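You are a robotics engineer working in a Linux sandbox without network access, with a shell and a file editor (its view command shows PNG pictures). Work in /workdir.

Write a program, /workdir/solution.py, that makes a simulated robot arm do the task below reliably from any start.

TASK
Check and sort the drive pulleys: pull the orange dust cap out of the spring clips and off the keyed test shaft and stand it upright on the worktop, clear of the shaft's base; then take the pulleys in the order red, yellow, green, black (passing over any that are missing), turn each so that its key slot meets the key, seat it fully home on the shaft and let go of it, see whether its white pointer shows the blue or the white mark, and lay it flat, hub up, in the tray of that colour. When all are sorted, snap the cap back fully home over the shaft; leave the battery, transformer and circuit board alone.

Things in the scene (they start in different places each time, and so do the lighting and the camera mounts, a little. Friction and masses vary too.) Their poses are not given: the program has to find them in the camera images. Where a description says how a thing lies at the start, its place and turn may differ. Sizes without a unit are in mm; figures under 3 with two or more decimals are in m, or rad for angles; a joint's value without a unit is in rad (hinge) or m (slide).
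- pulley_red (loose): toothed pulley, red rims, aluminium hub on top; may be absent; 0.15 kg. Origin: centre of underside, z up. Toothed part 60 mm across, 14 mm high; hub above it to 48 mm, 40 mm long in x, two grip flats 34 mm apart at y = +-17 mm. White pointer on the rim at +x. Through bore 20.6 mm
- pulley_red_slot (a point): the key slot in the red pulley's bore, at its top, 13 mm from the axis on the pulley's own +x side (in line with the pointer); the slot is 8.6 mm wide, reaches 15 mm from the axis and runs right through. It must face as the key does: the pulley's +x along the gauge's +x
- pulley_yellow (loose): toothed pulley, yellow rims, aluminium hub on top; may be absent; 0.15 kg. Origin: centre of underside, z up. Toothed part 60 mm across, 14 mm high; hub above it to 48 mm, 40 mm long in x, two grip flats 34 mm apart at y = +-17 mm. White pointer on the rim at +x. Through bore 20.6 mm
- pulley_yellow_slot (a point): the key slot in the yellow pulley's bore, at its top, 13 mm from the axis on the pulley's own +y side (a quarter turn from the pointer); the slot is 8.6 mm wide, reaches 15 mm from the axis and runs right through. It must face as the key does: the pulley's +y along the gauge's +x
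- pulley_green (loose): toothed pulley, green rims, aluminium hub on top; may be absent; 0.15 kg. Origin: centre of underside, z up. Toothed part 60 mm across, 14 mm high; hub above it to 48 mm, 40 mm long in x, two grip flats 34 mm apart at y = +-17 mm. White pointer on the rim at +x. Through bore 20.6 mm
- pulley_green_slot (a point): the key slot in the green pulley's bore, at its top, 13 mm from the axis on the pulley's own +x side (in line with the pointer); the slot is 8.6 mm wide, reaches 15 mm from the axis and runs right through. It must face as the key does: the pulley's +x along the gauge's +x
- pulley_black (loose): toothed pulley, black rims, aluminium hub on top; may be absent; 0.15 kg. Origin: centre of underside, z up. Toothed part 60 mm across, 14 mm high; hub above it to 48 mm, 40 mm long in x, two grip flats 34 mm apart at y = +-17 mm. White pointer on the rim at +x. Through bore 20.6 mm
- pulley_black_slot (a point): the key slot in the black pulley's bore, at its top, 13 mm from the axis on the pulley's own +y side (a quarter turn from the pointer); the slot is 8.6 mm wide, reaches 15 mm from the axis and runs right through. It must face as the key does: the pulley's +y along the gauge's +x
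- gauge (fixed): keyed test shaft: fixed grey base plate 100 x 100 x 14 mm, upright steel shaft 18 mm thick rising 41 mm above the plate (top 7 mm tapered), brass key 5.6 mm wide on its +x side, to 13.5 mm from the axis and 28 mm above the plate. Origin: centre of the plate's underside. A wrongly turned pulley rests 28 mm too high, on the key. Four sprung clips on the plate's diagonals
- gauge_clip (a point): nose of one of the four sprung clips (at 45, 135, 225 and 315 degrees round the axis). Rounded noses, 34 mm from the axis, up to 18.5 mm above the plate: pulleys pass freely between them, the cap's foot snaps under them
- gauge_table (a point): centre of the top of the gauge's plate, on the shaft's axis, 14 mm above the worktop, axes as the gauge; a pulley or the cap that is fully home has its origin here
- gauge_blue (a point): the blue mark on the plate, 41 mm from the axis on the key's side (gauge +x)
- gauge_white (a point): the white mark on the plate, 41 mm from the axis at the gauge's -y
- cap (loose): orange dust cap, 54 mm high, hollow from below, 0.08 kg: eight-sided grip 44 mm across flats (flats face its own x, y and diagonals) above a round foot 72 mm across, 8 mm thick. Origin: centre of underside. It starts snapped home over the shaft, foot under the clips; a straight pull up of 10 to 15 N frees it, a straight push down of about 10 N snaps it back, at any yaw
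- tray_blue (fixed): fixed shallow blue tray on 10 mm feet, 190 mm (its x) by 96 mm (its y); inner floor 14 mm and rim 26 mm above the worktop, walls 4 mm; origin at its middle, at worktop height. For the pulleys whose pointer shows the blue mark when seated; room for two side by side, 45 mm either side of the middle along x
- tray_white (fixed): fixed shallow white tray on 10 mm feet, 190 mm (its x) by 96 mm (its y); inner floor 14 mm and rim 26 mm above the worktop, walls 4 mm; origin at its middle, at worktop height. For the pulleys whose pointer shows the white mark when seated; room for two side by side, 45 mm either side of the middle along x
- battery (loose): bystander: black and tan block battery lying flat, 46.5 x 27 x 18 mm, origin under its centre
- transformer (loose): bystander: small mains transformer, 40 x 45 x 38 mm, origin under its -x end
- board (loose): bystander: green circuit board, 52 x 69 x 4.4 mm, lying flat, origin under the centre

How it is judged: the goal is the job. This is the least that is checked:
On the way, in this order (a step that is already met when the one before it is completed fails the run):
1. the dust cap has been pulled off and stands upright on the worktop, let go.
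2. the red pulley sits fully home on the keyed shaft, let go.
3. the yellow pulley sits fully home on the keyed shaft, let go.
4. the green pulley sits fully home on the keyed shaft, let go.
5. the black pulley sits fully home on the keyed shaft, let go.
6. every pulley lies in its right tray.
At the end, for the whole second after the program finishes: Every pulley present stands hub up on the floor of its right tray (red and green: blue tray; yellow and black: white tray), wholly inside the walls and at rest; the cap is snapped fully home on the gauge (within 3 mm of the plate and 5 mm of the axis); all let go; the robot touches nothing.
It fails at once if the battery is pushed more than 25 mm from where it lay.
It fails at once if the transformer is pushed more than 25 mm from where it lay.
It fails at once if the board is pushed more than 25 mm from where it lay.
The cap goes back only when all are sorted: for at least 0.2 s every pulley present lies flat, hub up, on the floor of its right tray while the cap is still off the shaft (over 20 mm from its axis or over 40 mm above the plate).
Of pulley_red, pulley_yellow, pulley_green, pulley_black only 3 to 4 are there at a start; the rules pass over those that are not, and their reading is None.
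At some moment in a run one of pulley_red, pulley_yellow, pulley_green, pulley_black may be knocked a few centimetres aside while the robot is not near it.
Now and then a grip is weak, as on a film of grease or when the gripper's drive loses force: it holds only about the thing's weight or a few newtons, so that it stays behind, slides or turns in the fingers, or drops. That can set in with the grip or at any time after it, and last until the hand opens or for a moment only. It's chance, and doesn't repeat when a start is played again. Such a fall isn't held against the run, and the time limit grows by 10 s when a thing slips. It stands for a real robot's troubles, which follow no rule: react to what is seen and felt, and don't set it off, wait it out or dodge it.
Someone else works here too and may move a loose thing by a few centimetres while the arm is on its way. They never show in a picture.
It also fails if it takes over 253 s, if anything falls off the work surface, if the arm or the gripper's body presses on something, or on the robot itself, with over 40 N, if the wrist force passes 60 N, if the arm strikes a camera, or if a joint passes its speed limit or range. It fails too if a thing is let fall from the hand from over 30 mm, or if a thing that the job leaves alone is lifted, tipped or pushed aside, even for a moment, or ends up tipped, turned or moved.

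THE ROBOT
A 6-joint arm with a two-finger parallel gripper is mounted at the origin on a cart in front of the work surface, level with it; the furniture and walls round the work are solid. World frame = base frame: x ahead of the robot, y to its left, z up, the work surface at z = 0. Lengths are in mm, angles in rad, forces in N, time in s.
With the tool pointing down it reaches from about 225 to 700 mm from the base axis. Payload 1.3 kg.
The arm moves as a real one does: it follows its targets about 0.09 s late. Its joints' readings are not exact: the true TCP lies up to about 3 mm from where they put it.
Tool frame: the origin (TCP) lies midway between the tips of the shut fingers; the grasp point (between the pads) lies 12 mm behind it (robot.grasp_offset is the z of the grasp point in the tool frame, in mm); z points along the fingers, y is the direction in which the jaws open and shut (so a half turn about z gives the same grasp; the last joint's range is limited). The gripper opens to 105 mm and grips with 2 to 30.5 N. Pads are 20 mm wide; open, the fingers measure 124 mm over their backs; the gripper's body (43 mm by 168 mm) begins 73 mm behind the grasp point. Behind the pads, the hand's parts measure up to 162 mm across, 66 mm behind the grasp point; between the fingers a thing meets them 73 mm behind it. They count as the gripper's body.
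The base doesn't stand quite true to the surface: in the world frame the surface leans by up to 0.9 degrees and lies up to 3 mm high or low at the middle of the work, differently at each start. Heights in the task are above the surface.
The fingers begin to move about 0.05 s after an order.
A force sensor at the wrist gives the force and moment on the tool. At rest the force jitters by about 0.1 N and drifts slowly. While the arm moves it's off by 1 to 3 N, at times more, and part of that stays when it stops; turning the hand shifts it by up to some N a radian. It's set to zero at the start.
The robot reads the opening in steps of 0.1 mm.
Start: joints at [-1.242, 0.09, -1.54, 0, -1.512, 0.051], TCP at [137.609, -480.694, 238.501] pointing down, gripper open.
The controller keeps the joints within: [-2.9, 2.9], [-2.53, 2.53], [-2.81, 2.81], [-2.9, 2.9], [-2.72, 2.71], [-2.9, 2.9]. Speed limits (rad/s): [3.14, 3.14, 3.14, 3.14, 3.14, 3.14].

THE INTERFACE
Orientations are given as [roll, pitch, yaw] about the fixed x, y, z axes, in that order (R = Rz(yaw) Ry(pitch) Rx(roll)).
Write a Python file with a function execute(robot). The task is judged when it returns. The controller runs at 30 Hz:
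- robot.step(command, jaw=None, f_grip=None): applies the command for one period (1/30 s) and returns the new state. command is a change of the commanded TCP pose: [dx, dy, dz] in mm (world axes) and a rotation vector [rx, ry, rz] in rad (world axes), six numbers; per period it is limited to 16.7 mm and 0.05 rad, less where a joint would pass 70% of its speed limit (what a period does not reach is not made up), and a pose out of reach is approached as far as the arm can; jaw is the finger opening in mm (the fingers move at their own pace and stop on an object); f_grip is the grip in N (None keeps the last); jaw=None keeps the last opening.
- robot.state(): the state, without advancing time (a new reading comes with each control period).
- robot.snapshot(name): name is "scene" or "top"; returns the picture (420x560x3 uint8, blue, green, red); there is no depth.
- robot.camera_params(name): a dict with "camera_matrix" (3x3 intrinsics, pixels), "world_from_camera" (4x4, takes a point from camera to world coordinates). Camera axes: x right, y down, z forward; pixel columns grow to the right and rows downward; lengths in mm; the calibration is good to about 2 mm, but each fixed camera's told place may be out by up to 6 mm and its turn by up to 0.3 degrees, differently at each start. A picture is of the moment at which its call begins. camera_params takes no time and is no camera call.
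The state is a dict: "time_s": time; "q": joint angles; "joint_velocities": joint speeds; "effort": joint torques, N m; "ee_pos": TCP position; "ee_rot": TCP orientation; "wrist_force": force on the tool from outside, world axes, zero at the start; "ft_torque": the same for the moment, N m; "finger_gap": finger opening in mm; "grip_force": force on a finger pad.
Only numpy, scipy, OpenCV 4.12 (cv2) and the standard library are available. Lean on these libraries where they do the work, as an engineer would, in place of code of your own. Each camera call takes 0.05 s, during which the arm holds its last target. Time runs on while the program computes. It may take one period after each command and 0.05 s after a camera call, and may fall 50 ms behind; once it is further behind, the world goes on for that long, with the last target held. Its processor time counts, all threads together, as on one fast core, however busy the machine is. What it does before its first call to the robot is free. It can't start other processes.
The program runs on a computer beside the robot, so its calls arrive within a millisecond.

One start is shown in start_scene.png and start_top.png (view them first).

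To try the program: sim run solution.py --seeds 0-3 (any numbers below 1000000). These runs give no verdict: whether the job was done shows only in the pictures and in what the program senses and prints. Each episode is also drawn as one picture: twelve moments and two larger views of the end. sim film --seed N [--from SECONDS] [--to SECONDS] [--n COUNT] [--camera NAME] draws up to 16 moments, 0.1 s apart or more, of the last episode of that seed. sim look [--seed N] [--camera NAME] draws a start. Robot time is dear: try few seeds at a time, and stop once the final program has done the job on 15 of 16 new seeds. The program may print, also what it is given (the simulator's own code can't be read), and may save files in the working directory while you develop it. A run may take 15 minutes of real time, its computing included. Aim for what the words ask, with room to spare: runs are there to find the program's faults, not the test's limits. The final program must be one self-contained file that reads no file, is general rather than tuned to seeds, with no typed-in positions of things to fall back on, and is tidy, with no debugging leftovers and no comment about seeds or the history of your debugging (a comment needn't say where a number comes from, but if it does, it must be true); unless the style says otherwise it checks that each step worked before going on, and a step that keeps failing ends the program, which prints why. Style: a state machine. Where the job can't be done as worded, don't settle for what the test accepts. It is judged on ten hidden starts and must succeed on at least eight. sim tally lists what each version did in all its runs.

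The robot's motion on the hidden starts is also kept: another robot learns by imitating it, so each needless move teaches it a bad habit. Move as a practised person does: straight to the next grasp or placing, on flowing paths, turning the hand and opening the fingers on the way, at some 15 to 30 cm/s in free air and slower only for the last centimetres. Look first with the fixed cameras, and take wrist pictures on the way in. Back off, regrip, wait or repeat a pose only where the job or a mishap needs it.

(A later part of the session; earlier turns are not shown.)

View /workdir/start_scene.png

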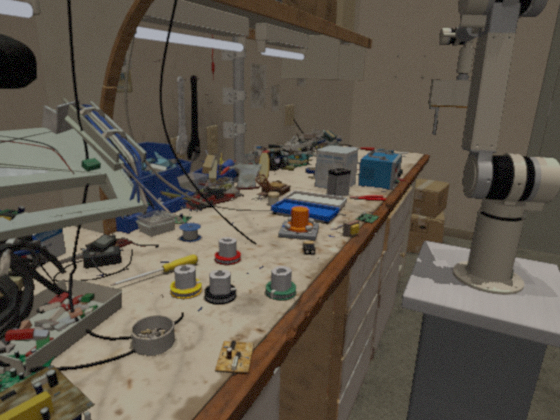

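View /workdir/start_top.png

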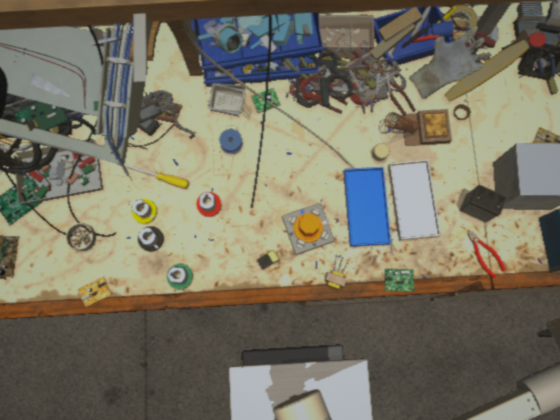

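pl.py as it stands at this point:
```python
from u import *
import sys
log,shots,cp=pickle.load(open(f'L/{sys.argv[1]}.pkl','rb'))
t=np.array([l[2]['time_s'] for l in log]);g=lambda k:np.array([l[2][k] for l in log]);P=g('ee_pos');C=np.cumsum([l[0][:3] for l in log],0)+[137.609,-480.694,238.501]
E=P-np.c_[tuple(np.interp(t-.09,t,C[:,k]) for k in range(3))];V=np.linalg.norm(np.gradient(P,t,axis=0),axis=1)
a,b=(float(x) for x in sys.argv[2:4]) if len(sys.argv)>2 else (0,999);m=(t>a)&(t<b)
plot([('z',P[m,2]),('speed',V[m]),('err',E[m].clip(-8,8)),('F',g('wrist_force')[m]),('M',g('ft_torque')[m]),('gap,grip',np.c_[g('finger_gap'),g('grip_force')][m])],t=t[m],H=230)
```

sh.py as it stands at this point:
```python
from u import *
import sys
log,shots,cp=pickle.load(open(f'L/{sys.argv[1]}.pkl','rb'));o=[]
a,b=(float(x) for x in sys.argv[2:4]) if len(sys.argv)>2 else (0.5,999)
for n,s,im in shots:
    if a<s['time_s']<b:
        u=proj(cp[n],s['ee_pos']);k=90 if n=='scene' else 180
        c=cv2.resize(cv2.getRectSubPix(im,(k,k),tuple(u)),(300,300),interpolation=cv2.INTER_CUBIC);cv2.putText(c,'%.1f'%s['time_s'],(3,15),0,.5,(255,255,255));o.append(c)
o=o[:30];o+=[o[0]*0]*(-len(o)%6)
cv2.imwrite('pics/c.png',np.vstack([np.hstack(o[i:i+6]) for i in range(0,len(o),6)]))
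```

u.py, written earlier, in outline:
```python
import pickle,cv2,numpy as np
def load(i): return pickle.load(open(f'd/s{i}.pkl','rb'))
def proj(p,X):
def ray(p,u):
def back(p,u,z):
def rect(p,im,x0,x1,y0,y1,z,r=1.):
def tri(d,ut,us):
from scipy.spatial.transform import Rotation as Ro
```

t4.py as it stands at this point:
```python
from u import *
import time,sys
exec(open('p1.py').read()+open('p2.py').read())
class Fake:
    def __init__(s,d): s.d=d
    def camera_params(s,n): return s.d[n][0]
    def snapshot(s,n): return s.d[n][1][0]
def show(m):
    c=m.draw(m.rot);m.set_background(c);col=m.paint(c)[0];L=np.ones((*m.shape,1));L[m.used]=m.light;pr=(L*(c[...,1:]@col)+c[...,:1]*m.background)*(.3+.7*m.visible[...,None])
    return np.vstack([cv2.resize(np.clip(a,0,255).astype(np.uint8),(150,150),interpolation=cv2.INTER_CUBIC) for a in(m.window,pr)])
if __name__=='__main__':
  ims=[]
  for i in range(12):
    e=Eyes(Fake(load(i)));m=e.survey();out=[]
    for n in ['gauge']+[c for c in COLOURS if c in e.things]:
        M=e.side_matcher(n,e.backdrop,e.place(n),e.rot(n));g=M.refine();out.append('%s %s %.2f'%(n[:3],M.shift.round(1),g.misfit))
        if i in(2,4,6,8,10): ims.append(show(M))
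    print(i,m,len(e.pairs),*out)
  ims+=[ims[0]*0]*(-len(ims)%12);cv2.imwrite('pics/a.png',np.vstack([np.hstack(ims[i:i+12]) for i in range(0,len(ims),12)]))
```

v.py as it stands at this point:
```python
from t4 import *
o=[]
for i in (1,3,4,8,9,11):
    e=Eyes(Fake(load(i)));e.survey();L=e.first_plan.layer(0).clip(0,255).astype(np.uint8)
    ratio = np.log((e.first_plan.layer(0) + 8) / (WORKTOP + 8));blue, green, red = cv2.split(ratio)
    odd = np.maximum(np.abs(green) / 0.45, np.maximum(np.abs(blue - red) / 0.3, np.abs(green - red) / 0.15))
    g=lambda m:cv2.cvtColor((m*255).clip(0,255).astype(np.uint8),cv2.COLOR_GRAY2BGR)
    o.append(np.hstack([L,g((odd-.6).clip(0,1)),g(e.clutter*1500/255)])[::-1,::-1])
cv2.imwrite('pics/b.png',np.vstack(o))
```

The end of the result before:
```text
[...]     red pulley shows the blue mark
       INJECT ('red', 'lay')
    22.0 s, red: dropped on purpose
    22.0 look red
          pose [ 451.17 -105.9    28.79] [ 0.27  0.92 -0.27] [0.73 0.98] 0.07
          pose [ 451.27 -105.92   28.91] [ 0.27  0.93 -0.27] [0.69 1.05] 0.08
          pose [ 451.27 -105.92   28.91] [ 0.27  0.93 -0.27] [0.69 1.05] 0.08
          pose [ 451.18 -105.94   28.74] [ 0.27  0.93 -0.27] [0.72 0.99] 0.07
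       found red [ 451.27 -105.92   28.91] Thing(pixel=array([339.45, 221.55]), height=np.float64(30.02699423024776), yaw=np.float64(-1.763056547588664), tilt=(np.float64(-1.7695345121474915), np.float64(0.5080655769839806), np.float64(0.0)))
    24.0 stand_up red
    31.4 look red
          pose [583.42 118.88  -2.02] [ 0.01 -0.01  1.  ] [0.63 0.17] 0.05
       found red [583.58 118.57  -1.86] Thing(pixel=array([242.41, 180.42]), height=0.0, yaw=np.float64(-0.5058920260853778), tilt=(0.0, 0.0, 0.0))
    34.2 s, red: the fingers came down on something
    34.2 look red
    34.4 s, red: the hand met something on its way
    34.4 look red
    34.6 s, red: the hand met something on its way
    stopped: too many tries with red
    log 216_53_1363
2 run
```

```bash
cd /workdir; python3 pl.py 216_53_1363 32.5 36; python3 sh.py 216_53_1363 31 36; python3 - <<'E'
from u import *
log=pickle.load(open(f'L/216_53_1363.pkl','rb'))[0]
for c,j,s in log[-24:]: print('%.2f'%s['time_s'],c[:3],s['ee_pos'],s['ee_rot'],s['wrist_force'],s['ft_torque'],s['finger_gap'])
E
sim film --seed 8 --from 33.6 --to 35 --n 4
```

View /workdir/pics/c.png

```text
33.85 [-0.2  -0.38 -4.  ] [584.79 120.88  68.55] [3.14 0.   2.62] [2.29 5.81 0.17] [ 0.01 -0.    0.07] 56.0
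33.88 [-0.23 -0.3  -4.  ] [584.72 120.16  65.1 ] [3.14 0.   2.63] [2.42 5.48 0.33] [-0.01 -0.01  0.07] 56.0
33.92 [-0.22 -0.22 -4.  ] [584.44 119.56  61.15] [3.14 0.   2.63] [ 1.78  6.62 -0.39] [-0.01  0.01  0.07] 56.0
33.95 [-0.16 -0.14 -4.  ] [584.   119.05  56.85] [3.14 0.   2.63] [ 1.58  6.1  -0.23] [-0.   -0.01  0.07] 56.0
33.98 [-0.07 -0.05 -4.  ] [583.49 118.61  52.39] [-3.14  0.    2.63] [2.51 6.18 1.67] [-0.   -0.    0.06] 56.0
34.02 [ 0.03  0.03 -3.93] [583.   118.26  47.9 ] [-3.14  0.    2.63] [1.72 6.   1.21] [ 0.01 -0.    0.07] 56.0
34.05 [ 0.12  0.09 -3.42] [582.62 117.99  43.45] [-3.14  0.    2.64] [1.13 5.65 0.03] [ 0.01 -0.    0.08] 56.0
34.08 [ 0.2   0.14 -2.92] [582.32 117.81  39.17] [-3.14  0.    2.64] [0.99 5.23 0.05] [ 0.01 -0.    0.07] 56.0
34.12 [ 0.26  0.17 -2.45] [582.11 117.7   35.21] [-3.14  0.    2.64] [2.07 5.31 0.95] [-0.    0.    0.05] 56.0
34.15 [ 0.3   0.19 -2.  ] [582.04 117.65  31.72] [-3.14 -0.    2.64] [1.23 5.34 0.56] [0.   0.01 0.06] 56.0
34.18 [ 0.32  0.2  -1.59] [582.11 117.68  28.78] [-3.14 -0.    2.64] [ 1.13  6.32 -0.28] [0.01 0.01 0.07] 56.0
34.22 [ 0.3   0.19 -1.22] [582.39 117.6   27.14] [-3.14 -0.    2.64] [-2.17  6.71 10.09] [-0.35  0.73 -0.05] 56.0
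34.25 [0.  0.  4.5] [583.07 118.08  26.1 ] [-3.14  0.    2.64] [ 1.5  10.8   2.26] [ 0.47 -0.02  0.07] 56.0
34.28 [0.   0.   1.22] [583.62 118.35  24.97] [-3.14  0.    2.64] [ 6.59 11.52 -4.03] [ 1.04 -0.98  0.19] 56.0
34.32 [0.   0.   2.44] [583.68 118.85  24.89] [3.14 0.   2.64] [10.07 14.91 -7.16] [ 1.85 -1.59  0.26] 56.800000000000004
34.35 [0.   0.   3.67] [583.98 119.84  25.22] [3.14 0.   2.64] [11.45 16.71 -9.73] [ 2.26 -1.87  0.29] 59.300000000000004
34.38 [ 0.    0.   -9.26] [583.8  120.33  25.74] [ 3.14 -0.    2.64] [10.04 16.69 -8.76] [ 2.28 -1.69  0.28] 60.6
34.42 [0.   0.   1.22] [583.6  120.49  26.11] [ 3.14 -0.    2.64] [ 6.17 15.45 -2.99] [ 1.79 -0.93  0.16] 61.2
34.45 [0.   0.   2.44] [583.61 120.56  26.07] [ 3.14 -0.    2.64] [ 6.25 15.6  -2.1 ] [ 1.78 -0.93  0.14] 61.6
34.48 [0.   0.   3.67] [583.61 120.59  26.06] [ 3.14 -0.    2.64] [ 6.39 15.62 -2.55] [ 1.81 -0.99  0.16] 61.7
34.52 [0.   0.   4.89] [583.57 120.6   26.11] [ 3.14 -0.    2.64] [ 8.24 15.75 -4.94] [ 1.92 -1.3   0.21] 61.800000000000004
34.55 [0.   0.   6.11] [582.29 119.97  27.  ] [-3.14 -0.    2.64] [ 2.83 11.08 -0.55] [ 0.42 -0.13  0.05] 61.900000000000006
34.58 [0.   0.   6.27] [579.72 117.92  29.19] [-3.13 -0.01  2.64] [ 0.93  5.7  -1.48] [-0.03  0.06  0.08] 61.900000000000006
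34.62 [  0.   0. -12.] [578.78 117.3   33.14] [-3.13 -0.01  2.64] [-0.89  6.35 -0.2 ] [-0.04  0.1   0.08] 62.0
picture: /workdir/pics/part_1_8.png
```

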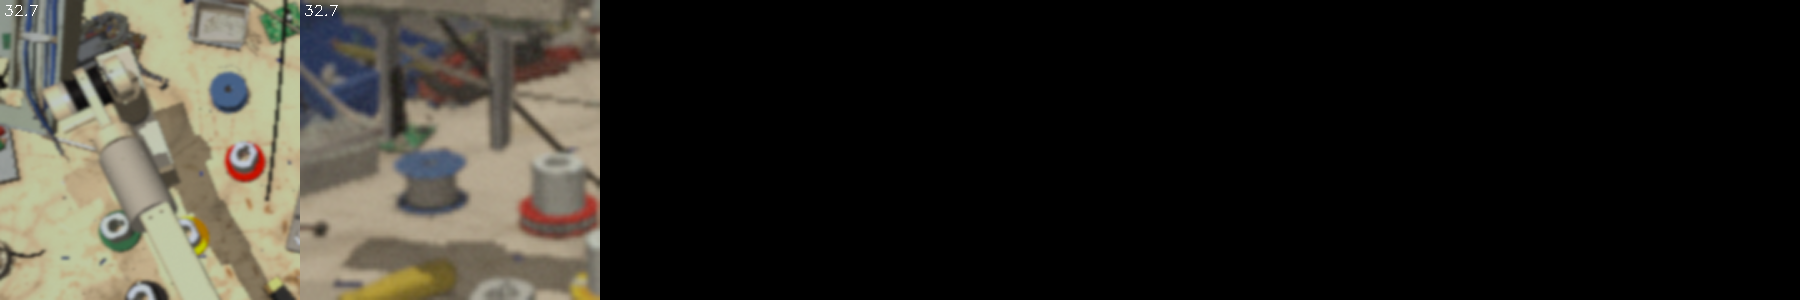

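```bash
cd /workdir; cat > v.py <<'E'
from t4 import *
import io,contextlib
o=[]
for i in (0,3,5,6):
    d=load(i);e=Eyes(Fake(d))
    with contextlib.redirect_stdout(io.StringIO()): e.survey()
    def lines(im):
        g=cv2.GaussianBlur(im.max(2),(0,0),.6);c=cv2.morphologyEx(g,cv2.MORPH_CLOSE,np.ones((7,7),np.uint8));return (c-g)/(c+10.)
    lt,ls=lines(d['top'][1][0]),lines(d['scene'][1][0])
    # follow the line in the top picture, then sweep each pixel's ray through the scene picture
    u=int(e.top.project(np.array([540,85,15.]))[0]);v0=int(e.top.project(np.array([535,85,10.]))[1]);rows=[];P=[]
    for v in range(v0,20,-1):
        w=3 if rows else 8;u=u-w+int(lt[v-1:v+2,u-w:u+w+1].sum(0).argmax());z=np.arange(0,400,1.);pts=e.top.at_height(np.array([u,v],float),z);q=e.scene.project(pts).astype(np.float32)
        rows.append(cv2.remap(ls.astype(np.float32),q[None,:,0],q[None,:,1],cv2.INTER_LINEAR)[0]);P.append(pts)
    R=np.array(rows);z=10
    if i==0:
        for k in range(len(R)):
            lo=max(z-3,0);z=lo+int(R[k,lo:lo+10].argmax())
            if k%8==0: print(P[k][z].round())
    g=lambda m:(m*400).clip(0,255).astype(np.uint8)
    o.append(np.hstack([g(lt)[:330],g(ls)[:330],cv2.resize(g(R.T[::-1]),(400,330))]))
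cv2.imwrite('pics/a.png',np.vstack(o))
d=load(0)
cv2.imwrite('pics/b.png',np.hstack([cv2.resize(d['top'][1][0][0:220,60:300],None,fx=3.6,fy=3.6,interpolation=cv2.INTER_CUBIC),cv2.resize(d['scene'][1][0][60:280,20:280],None,fx=3.6,fy=3.6,interpolation=cv2.INTER_CUBIC)]))
E
python3 v.py
```

View /workdir/pics/a.png

View /workdir/pics/b.png

```text
[537.  84.   8.]
[555.  78.  15.]
[574.  73.  21.]
[592.  71.  29.]
[610.  66.  36.]
[628.  61.  43.]
[645.  58.  52.]
[662.  53.  60.]
[679.  51.  68.]
[702.  46.  61.]
[725.  43.  55.]
[745.  41.  56.]
[764.  36.  60.]
[786.  33.  56.]
[807.  28.  55.]
[826.  26.  61.]
[847.  23.  61.]
[868.  20.  61.]
[886.  18.  67.]
[907.  15.  67.]
[926.  13.  72.]
[945.  10.  77.]
```

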